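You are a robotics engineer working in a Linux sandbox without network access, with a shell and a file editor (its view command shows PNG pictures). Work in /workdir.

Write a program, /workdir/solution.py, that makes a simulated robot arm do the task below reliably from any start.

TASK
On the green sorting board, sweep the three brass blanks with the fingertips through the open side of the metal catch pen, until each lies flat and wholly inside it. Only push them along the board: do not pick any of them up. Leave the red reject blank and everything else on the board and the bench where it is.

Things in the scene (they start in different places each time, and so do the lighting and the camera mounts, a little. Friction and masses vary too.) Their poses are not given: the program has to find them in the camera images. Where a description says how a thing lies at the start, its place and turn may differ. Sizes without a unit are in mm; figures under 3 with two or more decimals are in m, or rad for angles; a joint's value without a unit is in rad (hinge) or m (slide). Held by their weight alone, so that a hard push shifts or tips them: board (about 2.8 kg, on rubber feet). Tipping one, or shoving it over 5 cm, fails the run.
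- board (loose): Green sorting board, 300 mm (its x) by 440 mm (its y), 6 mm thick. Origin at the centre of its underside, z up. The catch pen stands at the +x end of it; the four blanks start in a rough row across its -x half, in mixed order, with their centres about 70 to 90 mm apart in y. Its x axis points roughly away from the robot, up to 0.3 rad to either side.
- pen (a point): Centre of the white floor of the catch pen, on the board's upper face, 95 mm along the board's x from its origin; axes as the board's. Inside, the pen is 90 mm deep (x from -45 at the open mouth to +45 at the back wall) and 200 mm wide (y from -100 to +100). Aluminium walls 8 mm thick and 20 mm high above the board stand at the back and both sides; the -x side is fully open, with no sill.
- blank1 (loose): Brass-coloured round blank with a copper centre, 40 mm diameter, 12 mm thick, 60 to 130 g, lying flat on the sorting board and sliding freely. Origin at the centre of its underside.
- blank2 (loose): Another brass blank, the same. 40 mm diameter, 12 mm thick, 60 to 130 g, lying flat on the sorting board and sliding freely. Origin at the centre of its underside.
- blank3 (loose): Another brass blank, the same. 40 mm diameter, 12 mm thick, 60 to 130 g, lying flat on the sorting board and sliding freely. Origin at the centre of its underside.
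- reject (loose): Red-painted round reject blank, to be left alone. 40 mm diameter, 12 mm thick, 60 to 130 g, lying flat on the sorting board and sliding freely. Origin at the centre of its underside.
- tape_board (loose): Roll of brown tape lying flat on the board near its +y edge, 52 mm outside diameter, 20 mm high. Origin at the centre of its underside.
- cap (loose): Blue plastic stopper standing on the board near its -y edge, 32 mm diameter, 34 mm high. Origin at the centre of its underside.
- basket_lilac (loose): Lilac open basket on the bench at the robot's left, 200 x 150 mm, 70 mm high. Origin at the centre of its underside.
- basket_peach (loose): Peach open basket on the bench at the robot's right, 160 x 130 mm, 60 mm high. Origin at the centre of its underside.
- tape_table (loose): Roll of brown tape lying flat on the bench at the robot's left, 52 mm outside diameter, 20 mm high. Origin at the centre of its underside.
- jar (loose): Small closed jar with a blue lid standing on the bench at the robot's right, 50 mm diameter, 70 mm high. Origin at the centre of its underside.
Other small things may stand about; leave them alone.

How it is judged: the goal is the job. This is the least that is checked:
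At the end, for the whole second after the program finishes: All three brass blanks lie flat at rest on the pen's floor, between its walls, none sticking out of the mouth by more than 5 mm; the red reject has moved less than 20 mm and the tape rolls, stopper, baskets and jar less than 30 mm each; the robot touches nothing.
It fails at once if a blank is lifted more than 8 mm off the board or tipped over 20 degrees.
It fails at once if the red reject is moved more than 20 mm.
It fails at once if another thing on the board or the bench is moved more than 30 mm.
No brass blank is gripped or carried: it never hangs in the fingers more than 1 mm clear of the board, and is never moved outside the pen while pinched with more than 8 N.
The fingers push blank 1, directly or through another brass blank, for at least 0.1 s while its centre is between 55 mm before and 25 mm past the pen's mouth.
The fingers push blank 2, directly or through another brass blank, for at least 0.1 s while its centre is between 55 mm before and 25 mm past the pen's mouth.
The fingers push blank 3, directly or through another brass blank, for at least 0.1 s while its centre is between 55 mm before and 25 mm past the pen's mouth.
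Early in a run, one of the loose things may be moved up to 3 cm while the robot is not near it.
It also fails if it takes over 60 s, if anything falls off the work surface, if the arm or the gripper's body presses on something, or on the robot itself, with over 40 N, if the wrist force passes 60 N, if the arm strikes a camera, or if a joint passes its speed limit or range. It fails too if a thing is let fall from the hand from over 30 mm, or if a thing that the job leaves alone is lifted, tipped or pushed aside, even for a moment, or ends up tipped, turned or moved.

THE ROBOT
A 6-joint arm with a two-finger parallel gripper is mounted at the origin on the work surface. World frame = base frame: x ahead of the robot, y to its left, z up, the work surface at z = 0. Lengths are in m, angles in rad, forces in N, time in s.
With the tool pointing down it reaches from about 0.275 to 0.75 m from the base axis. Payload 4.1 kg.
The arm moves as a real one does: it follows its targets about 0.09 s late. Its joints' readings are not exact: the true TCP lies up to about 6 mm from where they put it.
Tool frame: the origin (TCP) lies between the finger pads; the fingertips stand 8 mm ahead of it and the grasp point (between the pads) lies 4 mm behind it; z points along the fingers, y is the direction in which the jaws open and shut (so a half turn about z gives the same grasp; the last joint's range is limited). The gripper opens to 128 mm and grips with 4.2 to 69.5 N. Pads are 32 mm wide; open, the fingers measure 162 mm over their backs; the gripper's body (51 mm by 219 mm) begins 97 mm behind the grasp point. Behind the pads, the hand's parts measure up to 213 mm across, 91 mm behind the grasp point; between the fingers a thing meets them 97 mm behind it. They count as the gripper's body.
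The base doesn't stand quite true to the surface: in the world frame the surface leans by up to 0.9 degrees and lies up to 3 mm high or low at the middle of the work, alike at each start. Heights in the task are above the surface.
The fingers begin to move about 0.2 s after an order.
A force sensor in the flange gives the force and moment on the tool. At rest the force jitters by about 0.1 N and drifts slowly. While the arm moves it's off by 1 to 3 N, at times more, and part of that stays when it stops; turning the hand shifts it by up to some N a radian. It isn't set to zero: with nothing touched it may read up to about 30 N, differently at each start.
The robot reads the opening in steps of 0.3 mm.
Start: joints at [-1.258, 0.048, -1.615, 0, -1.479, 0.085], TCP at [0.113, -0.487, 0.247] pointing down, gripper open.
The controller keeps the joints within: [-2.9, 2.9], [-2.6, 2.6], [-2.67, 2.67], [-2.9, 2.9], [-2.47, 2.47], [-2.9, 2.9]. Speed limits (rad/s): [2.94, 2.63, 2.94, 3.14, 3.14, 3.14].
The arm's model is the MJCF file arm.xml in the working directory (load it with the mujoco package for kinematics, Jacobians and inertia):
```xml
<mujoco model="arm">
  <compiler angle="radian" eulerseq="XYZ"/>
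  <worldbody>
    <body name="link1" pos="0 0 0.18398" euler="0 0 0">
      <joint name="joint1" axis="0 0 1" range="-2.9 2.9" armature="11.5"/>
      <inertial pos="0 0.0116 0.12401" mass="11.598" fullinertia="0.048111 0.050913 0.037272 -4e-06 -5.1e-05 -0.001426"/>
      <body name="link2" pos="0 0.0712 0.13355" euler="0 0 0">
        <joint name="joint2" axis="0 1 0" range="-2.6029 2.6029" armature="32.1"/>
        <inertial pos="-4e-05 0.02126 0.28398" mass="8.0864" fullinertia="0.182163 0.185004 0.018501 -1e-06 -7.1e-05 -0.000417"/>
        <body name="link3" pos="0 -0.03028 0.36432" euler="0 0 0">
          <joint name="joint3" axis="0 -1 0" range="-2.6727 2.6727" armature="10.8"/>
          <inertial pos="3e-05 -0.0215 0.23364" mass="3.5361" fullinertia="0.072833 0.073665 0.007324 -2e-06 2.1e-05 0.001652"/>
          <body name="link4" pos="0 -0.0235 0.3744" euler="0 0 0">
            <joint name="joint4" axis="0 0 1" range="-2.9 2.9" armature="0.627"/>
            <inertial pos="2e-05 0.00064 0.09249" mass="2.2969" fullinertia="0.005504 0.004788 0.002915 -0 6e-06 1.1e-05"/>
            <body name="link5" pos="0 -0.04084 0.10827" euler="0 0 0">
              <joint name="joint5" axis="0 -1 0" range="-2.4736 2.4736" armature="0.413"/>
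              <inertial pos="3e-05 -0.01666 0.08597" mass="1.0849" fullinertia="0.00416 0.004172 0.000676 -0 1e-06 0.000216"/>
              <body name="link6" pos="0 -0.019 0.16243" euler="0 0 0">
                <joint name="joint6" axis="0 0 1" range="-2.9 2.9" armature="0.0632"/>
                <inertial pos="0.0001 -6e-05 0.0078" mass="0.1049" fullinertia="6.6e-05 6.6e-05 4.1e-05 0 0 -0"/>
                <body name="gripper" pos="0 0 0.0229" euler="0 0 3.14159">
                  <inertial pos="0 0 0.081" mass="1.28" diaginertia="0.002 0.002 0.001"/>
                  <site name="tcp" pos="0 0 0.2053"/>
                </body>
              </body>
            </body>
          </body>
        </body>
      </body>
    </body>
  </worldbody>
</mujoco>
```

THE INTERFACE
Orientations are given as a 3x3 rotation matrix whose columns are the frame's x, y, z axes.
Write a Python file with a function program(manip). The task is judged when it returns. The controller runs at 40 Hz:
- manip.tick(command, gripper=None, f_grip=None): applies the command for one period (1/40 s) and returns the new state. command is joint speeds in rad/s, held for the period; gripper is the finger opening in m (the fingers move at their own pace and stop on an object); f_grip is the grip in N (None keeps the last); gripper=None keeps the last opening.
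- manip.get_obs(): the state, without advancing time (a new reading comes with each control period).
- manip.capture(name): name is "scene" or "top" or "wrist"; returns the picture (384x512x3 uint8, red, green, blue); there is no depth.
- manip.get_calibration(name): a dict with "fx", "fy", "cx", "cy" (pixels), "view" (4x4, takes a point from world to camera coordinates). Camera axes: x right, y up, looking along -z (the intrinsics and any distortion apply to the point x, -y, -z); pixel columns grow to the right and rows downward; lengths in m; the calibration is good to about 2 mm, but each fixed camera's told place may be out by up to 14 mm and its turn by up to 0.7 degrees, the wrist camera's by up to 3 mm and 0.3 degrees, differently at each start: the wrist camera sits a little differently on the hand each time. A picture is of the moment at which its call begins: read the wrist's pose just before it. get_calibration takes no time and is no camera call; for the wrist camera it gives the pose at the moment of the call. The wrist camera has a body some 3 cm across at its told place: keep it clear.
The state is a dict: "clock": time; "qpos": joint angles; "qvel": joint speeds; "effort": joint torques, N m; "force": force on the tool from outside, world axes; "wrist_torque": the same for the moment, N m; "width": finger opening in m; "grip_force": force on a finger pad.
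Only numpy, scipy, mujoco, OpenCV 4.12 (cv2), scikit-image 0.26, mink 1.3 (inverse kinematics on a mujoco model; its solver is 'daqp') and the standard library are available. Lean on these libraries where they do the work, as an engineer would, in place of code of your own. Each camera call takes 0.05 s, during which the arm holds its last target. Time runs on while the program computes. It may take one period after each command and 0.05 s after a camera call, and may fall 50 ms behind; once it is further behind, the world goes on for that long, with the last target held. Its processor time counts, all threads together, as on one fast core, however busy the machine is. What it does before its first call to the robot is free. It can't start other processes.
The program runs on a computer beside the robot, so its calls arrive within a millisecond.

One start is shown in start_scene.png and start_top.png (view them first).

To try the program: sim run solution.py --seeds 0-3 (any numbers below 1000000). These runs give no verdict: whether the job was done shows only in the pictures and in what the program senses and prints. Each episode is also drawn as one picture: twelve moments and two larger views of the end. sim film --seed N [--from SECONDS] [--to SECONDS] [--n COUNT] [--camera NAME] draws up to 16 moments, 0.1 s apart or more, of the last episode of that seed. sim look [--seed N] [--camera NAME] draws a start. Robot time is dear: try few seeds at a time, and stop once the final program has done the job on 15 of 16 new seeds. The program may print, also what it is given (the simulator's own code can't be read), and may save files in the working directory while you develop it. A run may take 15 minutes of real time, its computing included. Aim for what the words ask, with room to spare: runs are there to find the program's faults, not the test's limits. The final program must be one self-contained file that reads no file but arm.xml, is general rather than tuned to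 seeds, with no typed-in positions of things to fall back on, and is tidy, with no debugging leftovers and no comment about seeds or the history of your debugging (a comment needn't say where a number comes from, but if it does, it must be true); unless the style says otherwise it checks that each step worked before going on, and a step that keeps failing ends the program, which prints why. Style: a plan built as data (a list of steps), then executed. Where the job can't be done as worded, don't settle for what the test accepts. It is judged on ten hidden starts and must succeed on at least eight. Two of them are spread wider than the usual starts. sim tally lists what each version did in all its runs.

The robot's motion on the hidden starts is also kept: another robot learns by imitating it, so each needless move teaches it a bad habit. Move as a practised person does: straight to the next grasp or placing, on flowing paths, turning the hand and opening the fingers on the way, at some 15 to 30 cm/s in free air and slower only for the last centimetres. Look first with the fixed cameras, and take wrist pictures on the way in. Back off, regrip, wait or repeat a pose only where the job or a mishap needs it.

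View /workdir/start_scene.png

View /workdir/start_top.png

```bash
cd /workdir; ls -la; sim --help; sim run --help; sim look --help; nproc
```

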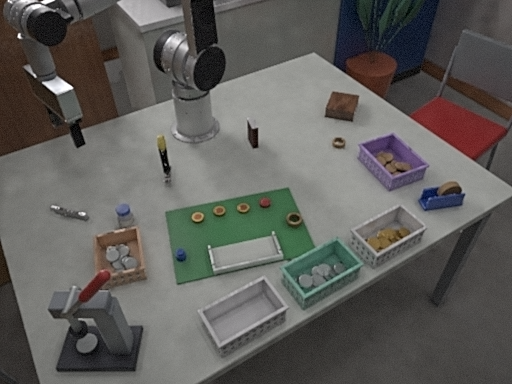

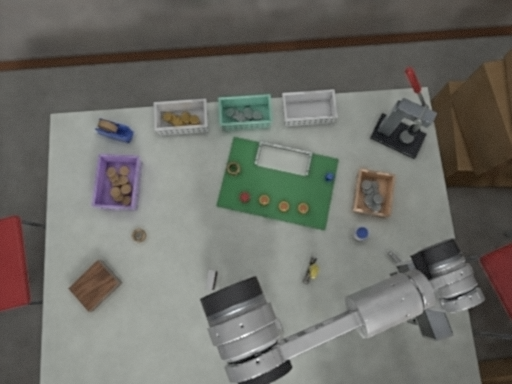

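```text
total 552
drwxr-xr-x  3 agent agent   4096 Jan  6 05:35 .
drwxr-xr-x 23 root  root    4096 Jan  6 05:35 ..
-rw-r--r--  1 agent agent   2093 Jan  1  1970 arm.xml
drwxr-xr-x  2 agent agent   4096 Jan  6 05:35 pics
-rw-r--r--  1 agent agent 300350 Jan  1  1970 start_scene.png
-rw-r--r--  1 agent agent 242815 Jan  1  1970 start_top.png
usage: sim [-h] {run,look,film,tally} ...

positional arguments:
  {run,look,film,tally}

options:
  -h, --help            show this help message and exit
usage: sim run [-h] [--seeds SEEDS] [--film] program

positional arguments:
  program

options:
  -h, --help     show this help message and exit
  --seeds SEEDS
  --film
usage: sim look [-h] [--seed SEED] [--camera CAMERA]

options:
  -h, --help       show this help message and exit
  --seed SEED
  --camera CAMERA
4
```

```bash
cd /workdir; mkdir -p d; cat > cap.py <<'E'
import numpy as np, pickle, time, os
def program(manip):
    d={'obs':manip.get_obs()}
    for n in ('scene','top','wrist'):
        d[n]=(manip.capture(n),manip.get_calibration(n))
        print(n,d[n][1])
    print(d['obs'])
    k=len([f for f in os.listdir('d') if f.startswith('s')])
    pickle.dump(d,open('d/s%d_%d.pkl'%(k,time.time()*1000%1e6),'wb'))
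E
sim run cap.py --seeds 0-0; ls d pics; sim look --seed 1 --camera wrist;  sim look --seed 1 --camera top
```

```text
seed 0: ran (1.45 s)
  peaks (forces smoothed over 0.04 s; joint_speed as a share of its limit): {'wrist_N': 0.04, 'joint_speed': 0.0}
  printed:
    scene {'fx': 450.896775468272, 'fy': 450.896775468272, 'cx': 256.856178674868, 'cy': 189.97431221931382, 'view': array([[ 0.52538261,  0.85085185,  0.00492447, -0.25009799],
           [-0.61633432,  0.37657027,  0.69161177,  0.27928642],
           [ 0.58660474, -0.36639591,  0.72225266, -1.88089044],
           [ 0.        ,  0.        ,  0.        ,  1.        ]])}
    top {'fx': 410.0157328830115, 'fy': 410.0157328830115, 'cx': 255.112277178453, 'cy': 195.71572928028743, 'view': array([[-0.02546811, -0.99967031,  0.00326416, -0.02079243],
           [ 0.97450093, -0.02409846,  0.22308563, -0.51113267],
           [-0.22293342,  0.00886249,  0.97479339, -1.52814666],
           [ 0.        ,  0.        ,  0.        ,  1.        ]])}
    wrist {'fx': 299.74956097340913, 'fy': 299.74956097340913, 'cx': 249.52249837415528, 'cy': 189.17925346574856, 'view': array([[-9.74154446e-01, -2.25882930e-01, -1.30064007e-04,
             3.35419437e-03],
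           [ 2.18260818e-01, -9.41134303e-01, -2.58124851e-01,
            -4.49615364e-01],
           [ 5.81835899e-02, -2.51481859e-01,  9.66111559e-01,
            -5.65488627e-01],
           [ 0.00000000e+00,  0.00000000e+00,  0.00000000e+00,
             1.00000000e+00]])}
    {'clock': 0.0, 'qpos': array([-1.25809912e+00,  4.81888988e-02, -1.61450770e+00,  8.50436987e-05,
           -1.47893771e+00,  8.48951221e-02]), 'qvel': array([ 0.00084701, -0.00041088, -0.00115434, -0.0006401 , -0.00165304,
            0.00011119]), 'effort': array([-1.02164579e-01, -3.71063118e+01,  3.20248298e+01, -1.47653219e+00,
           -5.27280906e-02,  1.89833196e-02]), 'force': array([  6.86273161,  13.03392731, -21.82186067]), 'wrist_torque': array([ 0.45109148, -0.02660377,  0.12658119]), 'grip_force': 0.0, 'width': 0.12837}
1 run
d:
s0_742693.pkl

pics:
picture: /workdir/pics/look_1.png
picture: /workdir/pics/look_2.png
```

View /workdir/pics/look_1.png

View /workdir/pics/look_2.png

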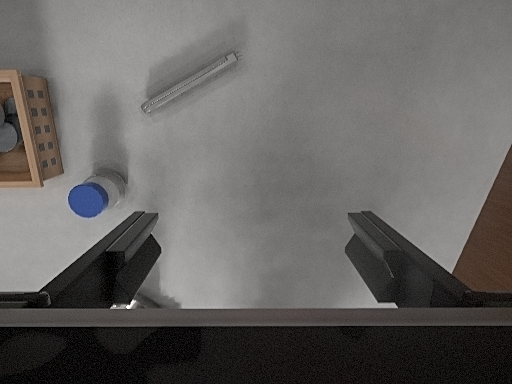

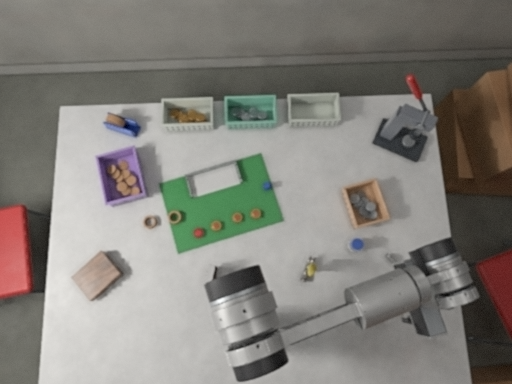

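```bash
cd /workdir; for s in 2 3 4 5 6 7; do sim look --seed $s --camera top; done; python -c "
import cv2,numpy as np,pickle,glob,mujoco
im=[cv2.imread('pics/look_%d.png'%i) for i in range(3,9)]
cv2.imwrite('m.png',np.vstack([np.hstack(im[:3]),np.hstack(im[3:])]))
d=pickle.load(open(glob.glob('d/s0*')[0],'rb'))
m=mujoco.MjModel.from_xml_path('arm.xml');D=mujoco.MjData(m);D.qpos[:]=d['obs']['qpos'];mujoco.mj_kinematics(m,D)
T=np.eye(4);T[:3,:3]=D.site_xmat[0].reshape(3,3);T[:3,3]=D.site_xpos[0]
np.set_printoptions(precision=4,suppress=True)
print(T);print(np.linalg.inv(T)@np.linalg.inv(d['wrist'][1]['view']))
for n in ('top','scene'):print(np.linalg.inv(d[n][1]['view'])[:3,3])
"
```

View /workdir/m.png

```text
picture: /workdir/pics/look_3.png
picture: /workdir/pics/look_4.png
picture: /workdir/pics/look_5.png
picture: /workdir/pics/look_6.png
picture: /workdir/pics/look_7.png
picture: /workdir/pics/look_8.png
[[ 0.2258 -0.9742  0.0001  0.1129]
 [-0.9742 -0.2258  0.0001 -0.487 ]
 [-0.     -0.0001 -1.      0.2465]
 [ 0.      0.      0.      1.    ]]
[[ 0.0001  0.9661  0.2581  0.0804]
 [ 1.     -0.0001  0.     -0.0033]
 [ 0.      0.2581 -0.9661 -0.1838]
 [ 0.      0.      0.      1.    ]]
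[ 0.1569 -0.0196  1.6037]
[ 1.4069 -0.5815  1.1666]
```

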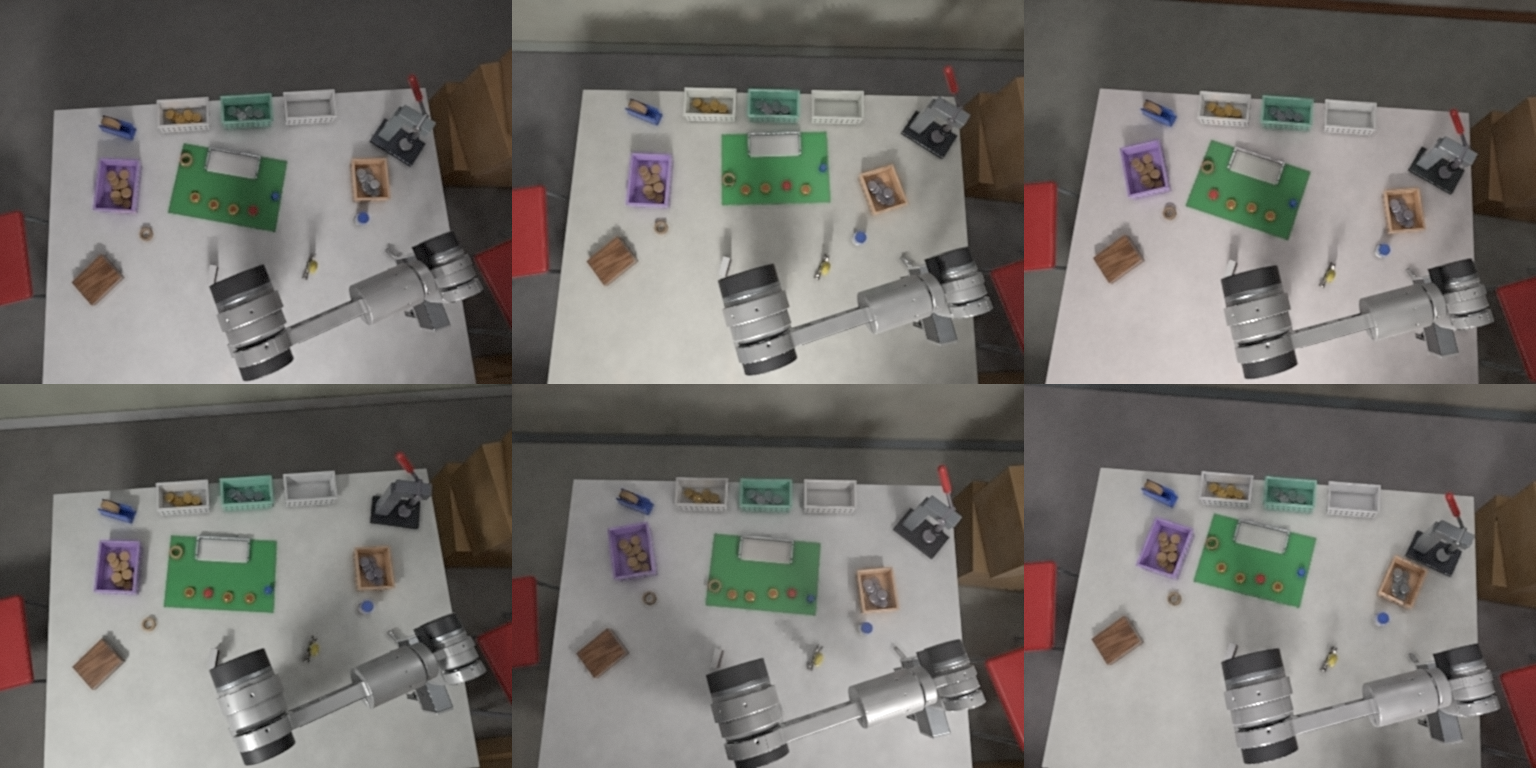

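```bash
cd /workdir; cat > ex.py <<'E'
import numpy as np, pickle, time, os, cv2, mujoco, mink
DT=.025
def pose(x):
    c,s=np.cos(x[3]),np.sin(x[3]);T=np.eye(4);T[:3,:3]=[[c,s,0],[s,-c,0],[0,0,-1]];T[:3,3]=x[:3];return T
def program(manip):
    m=mujoco.MjModel.from_xml_path('arm.xml');cfg=mink.Configuration(m);cf2=mink.Configuration(m)
    task=mink.FrameTask('tcp','site',1.,1.)
    o=manip.get_obs();cfg.update(o['qpos'])
    def fk(q):
        cf2.update(q);T=cf2.get_transform_frame_to_world('tcp','site').as_matrix();return np.r_[T[:3,3],np.arctan2(T[1,0],T[0,0])]
    S={'x':fk(o['qpos']),'log':[],'pics':[],'touch':[]}
    def go(x,g=None):
        q0=cfg.q.copy();task.set_target(mink.SE3.from_matrix(pose(x)))
        for _ in range(2):cfg.integrate_inplace(mink.solve_ik(cfg,[task],DT,'daqp',1e-9),DT)
        o=manip.tick((cfg.q-q0)/DT,gripper=g);S['x']=np.array(x);S['log'].append(np.r_[o['clock'],x,fk(o['qpos']),o['force'],o['width']]);return o
    def move(x,T,g=None):
        a=S['x'].copy()
        for t in np.linspace(0,1,int(T/DT)):go(a+(np.array(x)-a)*(3*t*t-2*t**3),g)
    def pic(n):
        c=manip.get_calibration(n);q=manip.get_obs()['qpos'];S['pics'].append((n,manip.capture(n),c,q,fk(q)))
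    pic('top');pic('scene')
    _,im,c,_,_=S['pics'][0]
    h=cv2.cvtColor(im,cv2.COLOR_RGB2HSV);g=cv2.inRange(h,(50,90,40),(72,255,255))
    cs=max(cv2.findContours(g,cv2.RETR_EXTERNAL,cv2.CHAIN_APPROX_NONE)[0],key=cv2.contourArea)[:,0].astype(float)
    W=np.linalg.inv(c['view']);r=np.c_[(cs[:,0]-c['cx'])/c['fx'],-(cs[:,1]-c['cy'])/c['fy'],-np.ones(len(cs))]@W[:3,:3].T
    P=W[:3,3]+r*((.006-W[2,3])/r[:,2:]);(cx,cy),sz,a=cv2.minAreaRect(P[:,:2].astype('f4'))
    a=(np.radians(a)+np.pi/4)%(np.pi/2)-np.pi/4;print(cx,cy,sz,a)
    def B(x,y,z):return np.array([cx+x*np.cos(a)-y*np.sin(a),cy+x*np.sin(a)+y*np.cos(a),z,a])
    move(B(-.13,-.08,.22),2.5,.026);pic('wrist')
    move(B(-.13,-.08,.14),.7);pic('wrist')
    move(B(-.13,-.08,.07),.7);pic('wrist')
    for p in [(-.138,-.06),(-.138,.06),(0,.08),(0,-.08),(.09,0)]:
        move(B(*p,.07),.9);move(B(*p,.032),.5);move(S['x'],.3);pic('wrist')
        f0=np.mean([l[9:12] for l in S['log'][-5:]],0)
        while S['x'][2]>-.005:
            o=go(S['x']-[0,0,.015*DT,0])
            if o['force'][2]-f0[2]>3:break
        t=fk(o['qpos']);print(p,t.round(4),S['x'][2].round(4),(o['force']-f0).round(1));S['touch'].append(t)
        move(t+[0,0,.004,0],.2);move(S['x'],.2);pic('wrist');pic('scene')
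        move(B(*p,.07),.5)
    move(B(0,0,.15),.8);pic('wrist')
    pickle.dump(S,open('d/e%d.pkl'%len([f for f in os.listdir('d') if f[0]=='e']),'wb'))
E
sim run ex.py --seeds 6-6; ls pics
```

```text
seed 6: ran (25.75 s)
  peaks (forces smoothed over 0.04 s; joint_speed as a share of its limit): {'wrist_N': 33.97, 'joint_speed': 0.28}
  printed:
    0.5504336357116699 -9.019672870635986e-05 (0.36841872334480286, 0.2785831689834595) -0.05971100111677563
    (-0.138, -0.06) [ 0.4092 -0.0518  0.015  -0.0597] 0.0136 [-3.   1.4 16. ]
    (-0.138, 0.06) [ 0.4163  0.068   0.0142 -0.0597] 0.0129 [-3.8  0.4 17.5]
    (0, 0.08) [ 0.5552  0.0797  0.0156 -0.0598] 0.0144 [-1.2  0.3  7.7]
    (0, -0.08) [ 0.5457 -0.08    0.0165 -0.0596] 0.0151 [-3.3  2.1 17.6]
    (0.09, 0) [ 0.6403 -0.0056  0.0171 -0.0599] 0.0159 [-1.2  0.4  5.6]
seed 6 drawn, picture: /workdir/pics/film_2_6.png
1 run
film_2_6.png
look_1.png
look_2.png
look_3.png
look_4.png
look_5.png
look_6.png
look_7.png
look_8.png
```

```bash
cd /workdir; python -c "
import cv2,numpy as np,pickle
S=pickle.load(open('d/e0.pkl','rb'))
w=[p[1][...,::-1] for p in S['pics'] if p[0]=='wrist']
print(len(w));w=[w[i] for i in (0,1,2,3,4,6,8,12,13)]
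cv2.imwrite('m.png',np.vstack([np.hstack(w[i:i+3]) for i in (0,3,6)]))
s=[p[1][...,::-1] for p in S['pics'] if p[0]!='wrist']
cv2.imwrite('m2.png',np.hstack([cv2.resize(s[0][120:260,170:340],None,fx=4.5,fy=5,interpolation=cv2.INTER_CUBIC)[:700],cv2.resize(s[2][110:285,150:330],None,fx=4,fy=4,interpolation=cv2.INTER_CUBIC)]))
h=cv2.cvtColor(S['pics'][0][1],cv2.COLOR_RGB2HSV);print(h[190,195:315:6])
"
```

View /workdir/m.png

View /workdir/m2.png

View /workdir/pics/film_2_6.png

```text
14
[[ 53  14 145]
 [ 64  97 108]
 [ 65 100 117]
 [ 65 100 122]
 [ 65 102 122]
 [ 65 102 123]
 [ 64 100 123]
 [ 65 103 119]
 [ 65  98 125]
 [ 65  99 118]
 [ 65  97 121]
 [ 65  97 116]
 [ 64  93 118]
 [ 64  91 115]
 [ 65  89 114]
 [ 65  93 107]
 [ 64  88 107]
 [ 64  83 111]
 [ 64  75 112]
 [ 38   7 144]]
```

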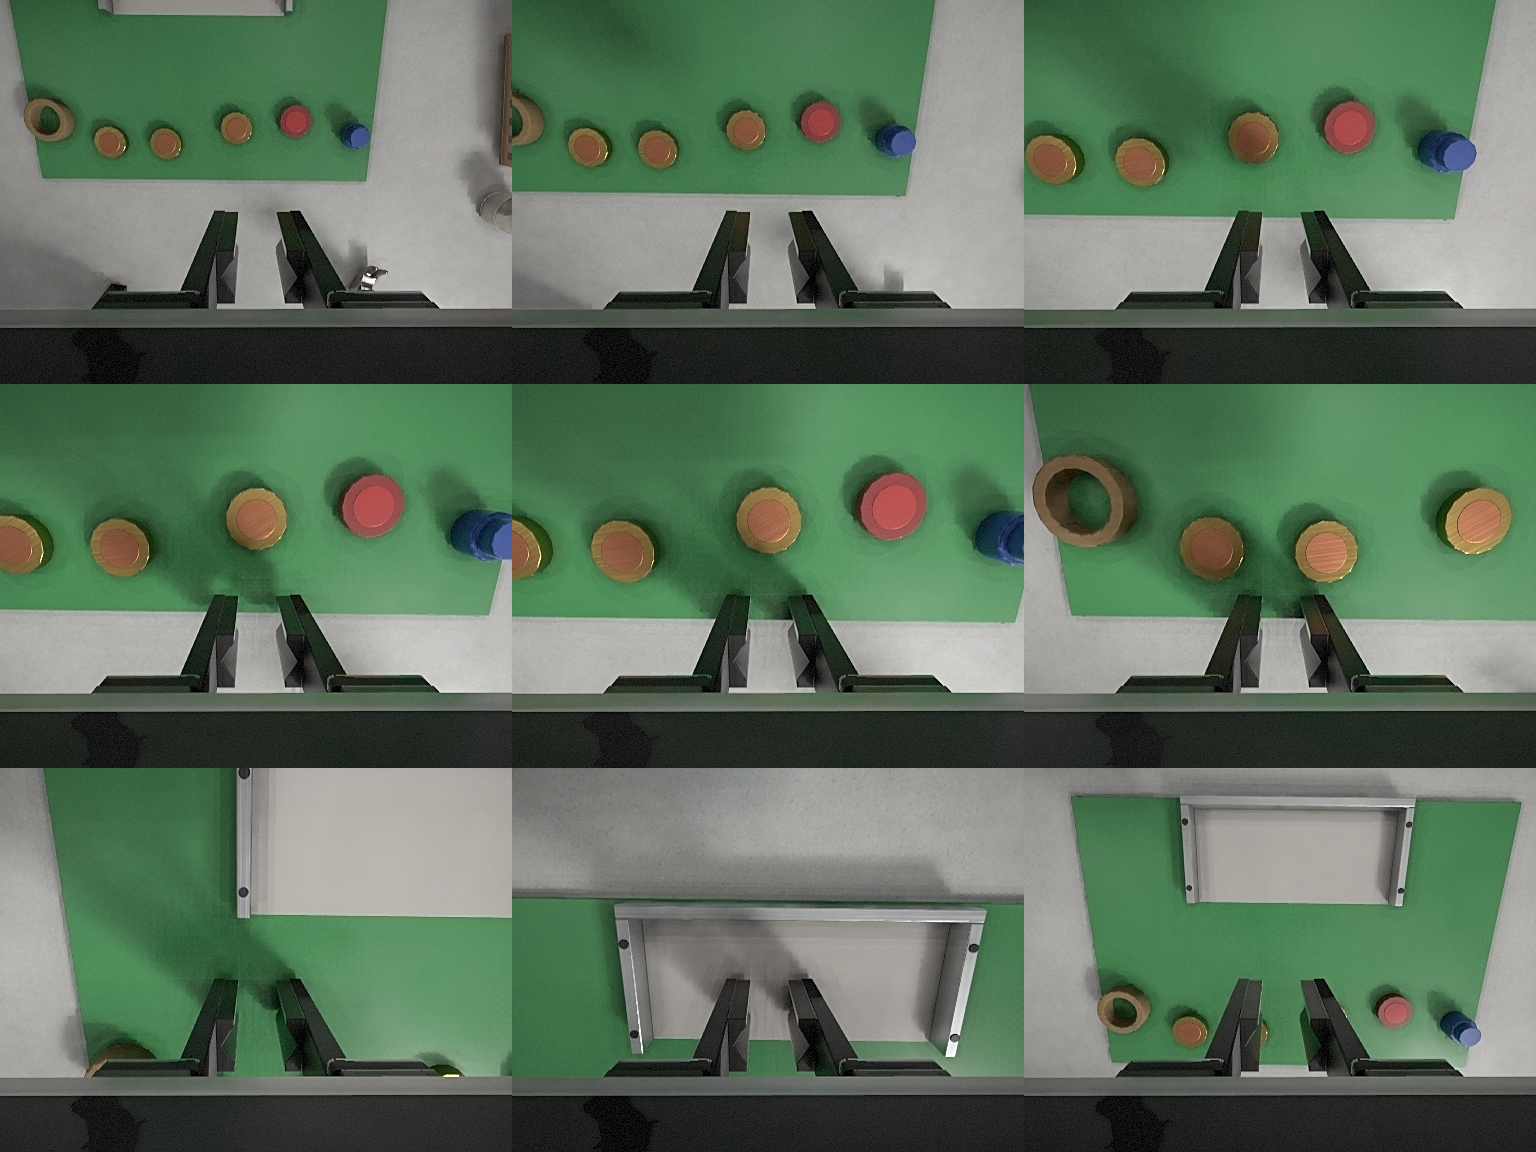

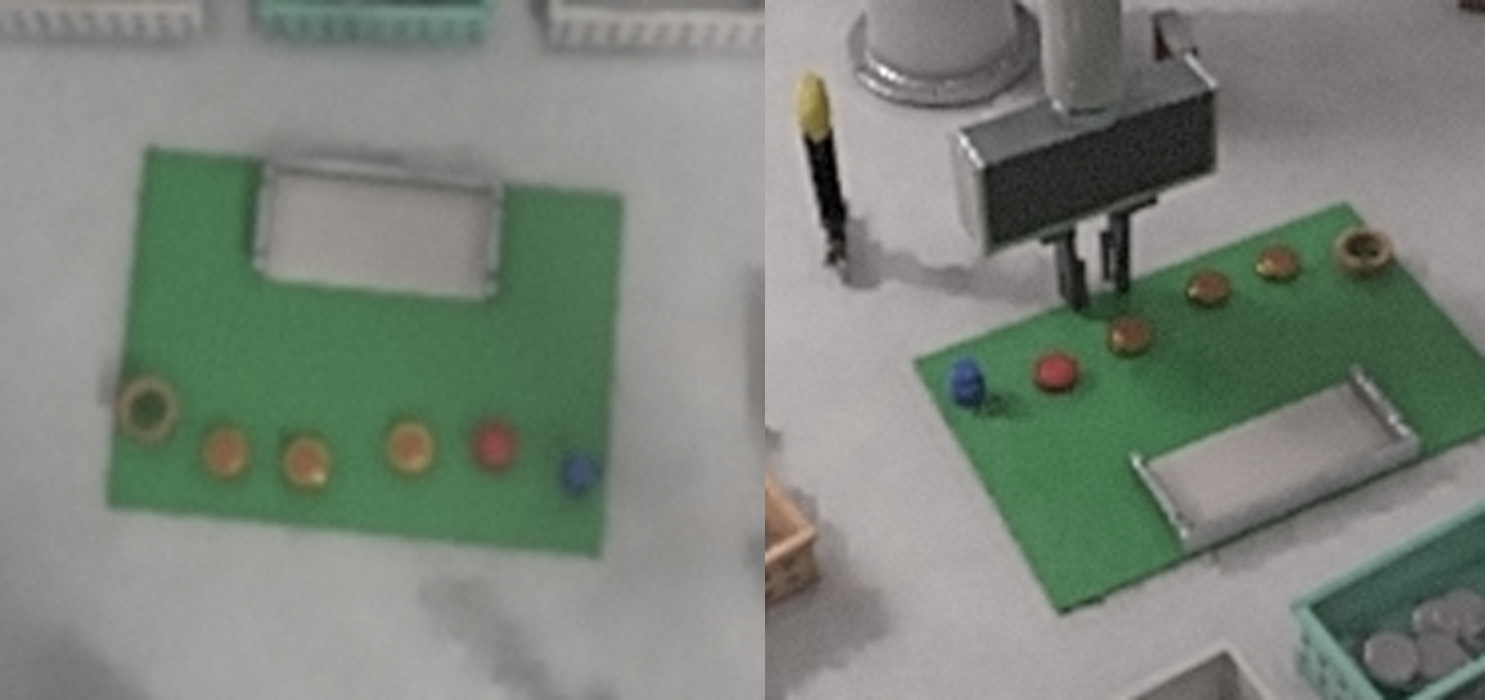

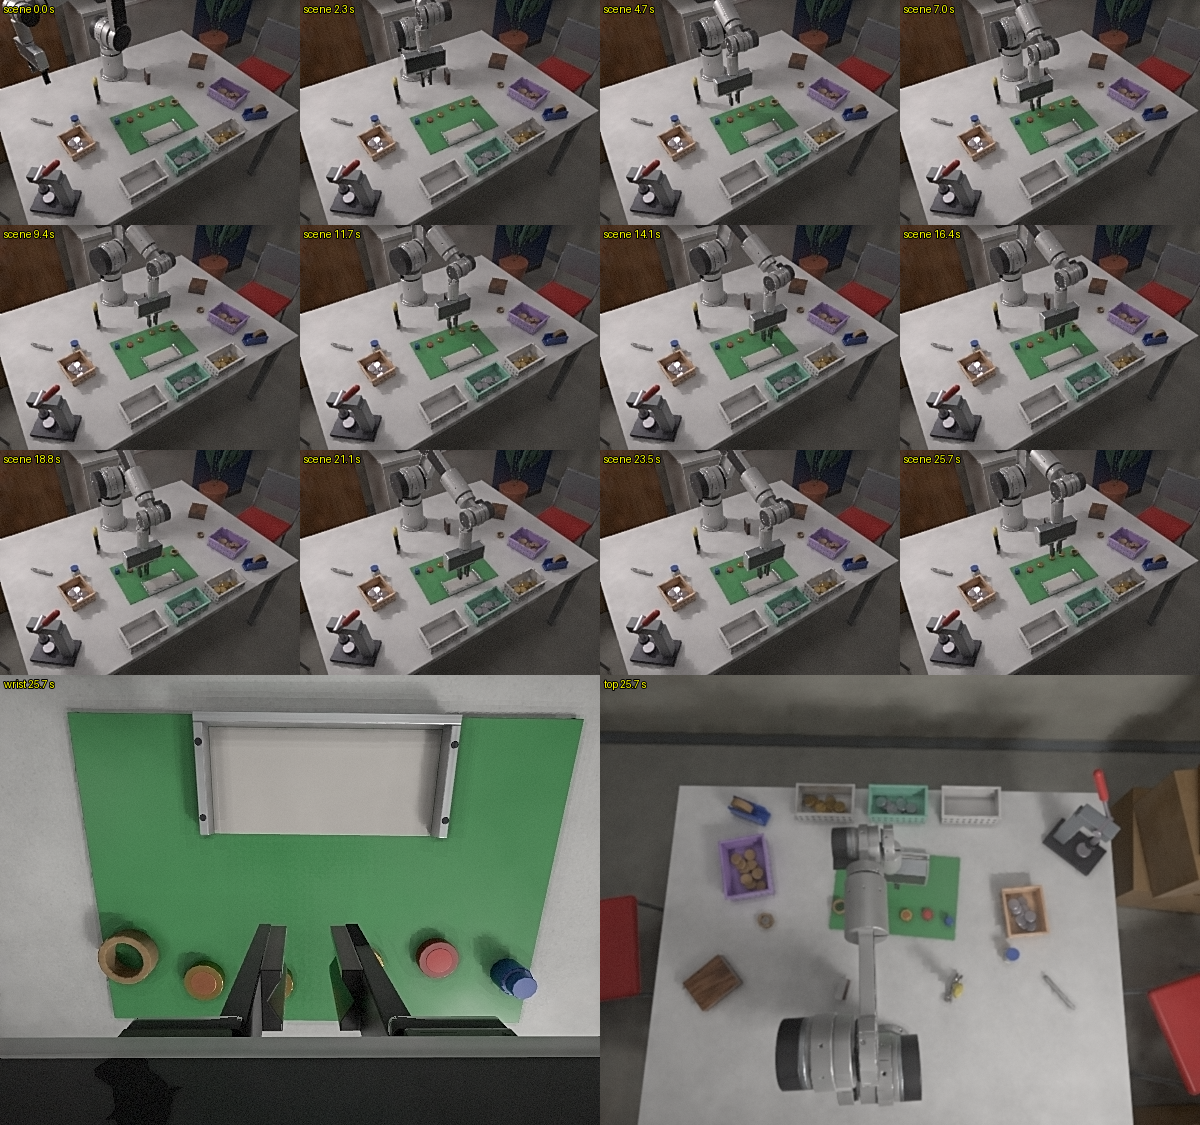

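```bash
cd /workdir; sed -i '/print/d' cap.py; sim run cap.py --seeds 1-7 | grep -v peaks; ls d; python -c "
import cv2,numpy as np,pickle,glob,mujoco
np.set_printoptions(precision=4,suppress=True,linewidth=150)
m=mujoco.MjModel.from_xml_path('arm.xml');D=mujoco.MjData(m)
def fk(q):
    D.qpos[:]=q;mujoco.mj_kinematics(m,D);T=np.eye(4);T[:3,:3]=D.site_xmat[0].reshape(3,3);T[:3,3]=D.site_xpos[0];return T
o=[]
for f in sorted(glob.glob('d/s*')):
    d=pickle.load(open(f,'rb'));c=d['wrist'][1];X=np.linalg.inv(fk(d['obs']['qpos']))@np.linalg.inv(c['view'])
    print(X[:3,3],X[:3,2],[round(c[k],1) for k in ('fx','cx','cy')],d['obs']['width'])
    im=d['wrist'][0][...,::-1]
    o.append(cv2.resize(np.hstack([im[195:265,100:180],im[195:265,330:410]]),None,fx=4,fy=4,interpolation=cv2.INTER_NEAREST))
cv2.imwrite('m.png',np.vstack([np.hstack(o[i:i+2]) for i in (0,2,4,6)]))
S=pickle.load(open('d/e0.pkl','rb'))
for n,im,c,q,x in S['pics']:
    if n=='wrist':print((np.linalg.inv(fk(q))@np.linalg.inv(c['view']))[:3,3])
L=np.array(S['log']);print(L[95:135:2,[0,1,2,3,5,6,7,9,10,11,12]]);print(L[:60:4,[0,12]].T)
"
```

View /workdir/m.png

```text
seed 1: ran (1.45 s)
seed 2: ran (1.45 s)
seed 3: ran (1.45 s)
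seed 4: ran (1.45 s)
seed 5: ran (1.45 s)
seed 6: ran (1.45 s)
seed 7: ran (1.45 s)
7 run
e0.pkl
s0_742693.pkl
s1_48759.pkl
s2_48787.pkl
s3_48794.pkl
s4_48799.pkl
s5_50487.pkl
s6_50613.pkl
s7_50757.pkl
[ 0.0804 -0.0033 -0.1838] [ 0.2581  0.     -0.9661] [299.7, 249.5, 189.2] 0.12837
[ 0.0804 -0.0033 -0.1838] [ 0.2581  0.     -0.9661] [299.7, 249.5, 189.2] 0.12837
[ 0.0804 -0.0033 -0.1838] [ 0.2581  0.     -0.9661] [299.7, 249.5, 189.2] 0.12837
[ 0.0804 -0.0033 -0.1838] [ 0.2581  0.     -0.9661] [299.7, 249.5, 189.2] 0.12837
[ 0.0804 -0.0033 -0.1838] [ 0.2581  0.     -0.9661] [299.7, 249.5, 189.2] 0.12837
[ 0.0804 -0.0033 -0.1838] [ 0.2581  0.     -0.9661] [299.7, 249.5, 189.2] 0.12837
[ 0.0804 -0.0033 -0.1838] [ 0.2581  0.     -0.9661] [299.7, 249.5, 189.2] 0.12837
[ 0.0804 -0.0033 -0.1838] [ 0.2581  0.     -0.9661] [299.7, 249.5, 189.2] 0.12837
[ 0.0804 -0.0033 -0.1838]
[ 0.0804 -0.0033 -0.1838]
[ 0.0804 -0.0033 -0.1838]
[ 0.0804 -0.0033 -0.1838]
[ 0.0804 -0.0033 -0.1838]
[ 0.0804 -0.0033 -0.1838]
[ 0.0804 -0.0033 -0.1838]
[ 0.0804 -0.0033 -0.1838]
[ 0.0804 -0.0033 -0.1838]
[ 0.0804 -0.0033 -0.1838]
[ 0.0804 -0.0033 -0.1838]
[ 0.0804 -0.0033 -0.1838]
[ 0.0804 -0.0033 -0.1838]
[ 0.0804 -0.0033 -0.1838]
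[[  2.5      0.4144  -0.0742   0.2201   0.4104  -0.0776   0.2207  -9.2321  15.6697   2.5494   0.0261]
 [  2.55     0.4155  -0.0727   0.22     0.4128  -0.0748   0.2204  -9.8414  16.6507   2.9814   0.0261]
 [  2.6      0.4159  -0.0722   0.22     0.4145  -0.073    0.2202  -9.9539  16.5851   2.3695   0.0261]
 [  2.7      0.4159  -0.0722   0.2197   0.4157  -0.0719   0.2198 -10.0606  16.6543   2.1823   0.0261]
 [  2.75     0.4159  -0.0722   0.2171   0.4158  -0.072    0.2198 -10.4688  16.532    2.4066   0.0261]
 [  2.8      0.4159  -0.0722   0.2123   0.4164  -0.0722   0.2194 -10.6757  16.1311   2.7989   0.0261]
 [  2.85     0.4159  -0.0722   0.2057   0.4175  -0.0724   0.2174 -10.3976  16.4271   3.339    0.0261]
 [  2.9      0.4159  -0.0722   0.1979   0.4182  -0.0726   0.2132 -10.6789  16.2933   2.9586   0.0261]
 [  2.95     0.4159  -0.0722   0.1892   0.4182  -0.0726   0.2064 -10.9667  16.3156   2.1568   0.0261]
 [  3.       0.4159  -0.0722   0.18     0.4175  -0.0725   0.1976 -10.5452  16.3795   2.1592   0.0261]
 [  3.05     0.4159  -0.0722   0.1708   0.4165  -0.0725   0.1878 -10.0356  17.4579   3.0532   0.0261]
 [  3.1      0.4159  -0.0722   0.1621   0.4156  -0.0724   0.1778  -9.9484  17.928    2.5525   0.0261]
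 [  3.15     0.4159  -0.0722   0.1543   0.4149  -0.0723   0.168  -10.3143  18.7617   2.7445   0.0261]
 [  3.2      0.4159  -0.0722   0.1477   0.4143  -0.0723   0.1589  -9.4261  18.0274   3.0817   0.0261]
 [  3.25     0.4159  -0.0722   0.1429   0.4137  -0.0723   0.1509 -10.6809  16.9127   2.0282   0.0261]
 [  3.3      0.4159  -0.0722   0.1403   0.4132  -0.0722   0.1443 -10.4446  16.1623   1.083    0.0261]
 [  3.4      0.4159  -0.0722   0.14     0.4128  -0.0722   0.1376 -10.7859  16.838    1.2606   0.0261]
 [  3.45     0.4159  -0.0722   0.1388   0.4135  -0.0722   0.1376 -10.6361  16.6495   1.9978   0.0261]
 [  3.5      0.4159  -0.0722   0.1355   0.415   -0.0724   0.1385 -10.174   16.6242   2.3054   0.0261]
 [  3.55     0.4159  -0.0722   0.1305   0.4171  -0.0725   0.1387 -10.3884  15.5169   1.8906   0.0261]]
[[0.125  0.225  0.325  0.425  0.525  0.625  0.725  0.825  0.925  1.025  1.125  1.225  1.325  1.425  1.525 ]
 [0.1284 0.1284 0.127  0.1105 0.0901 0.069  0.0475 0.0297 0.0264 0.0261 0.0261 0.0261 0.0261 0.0261 0.0261]]
```

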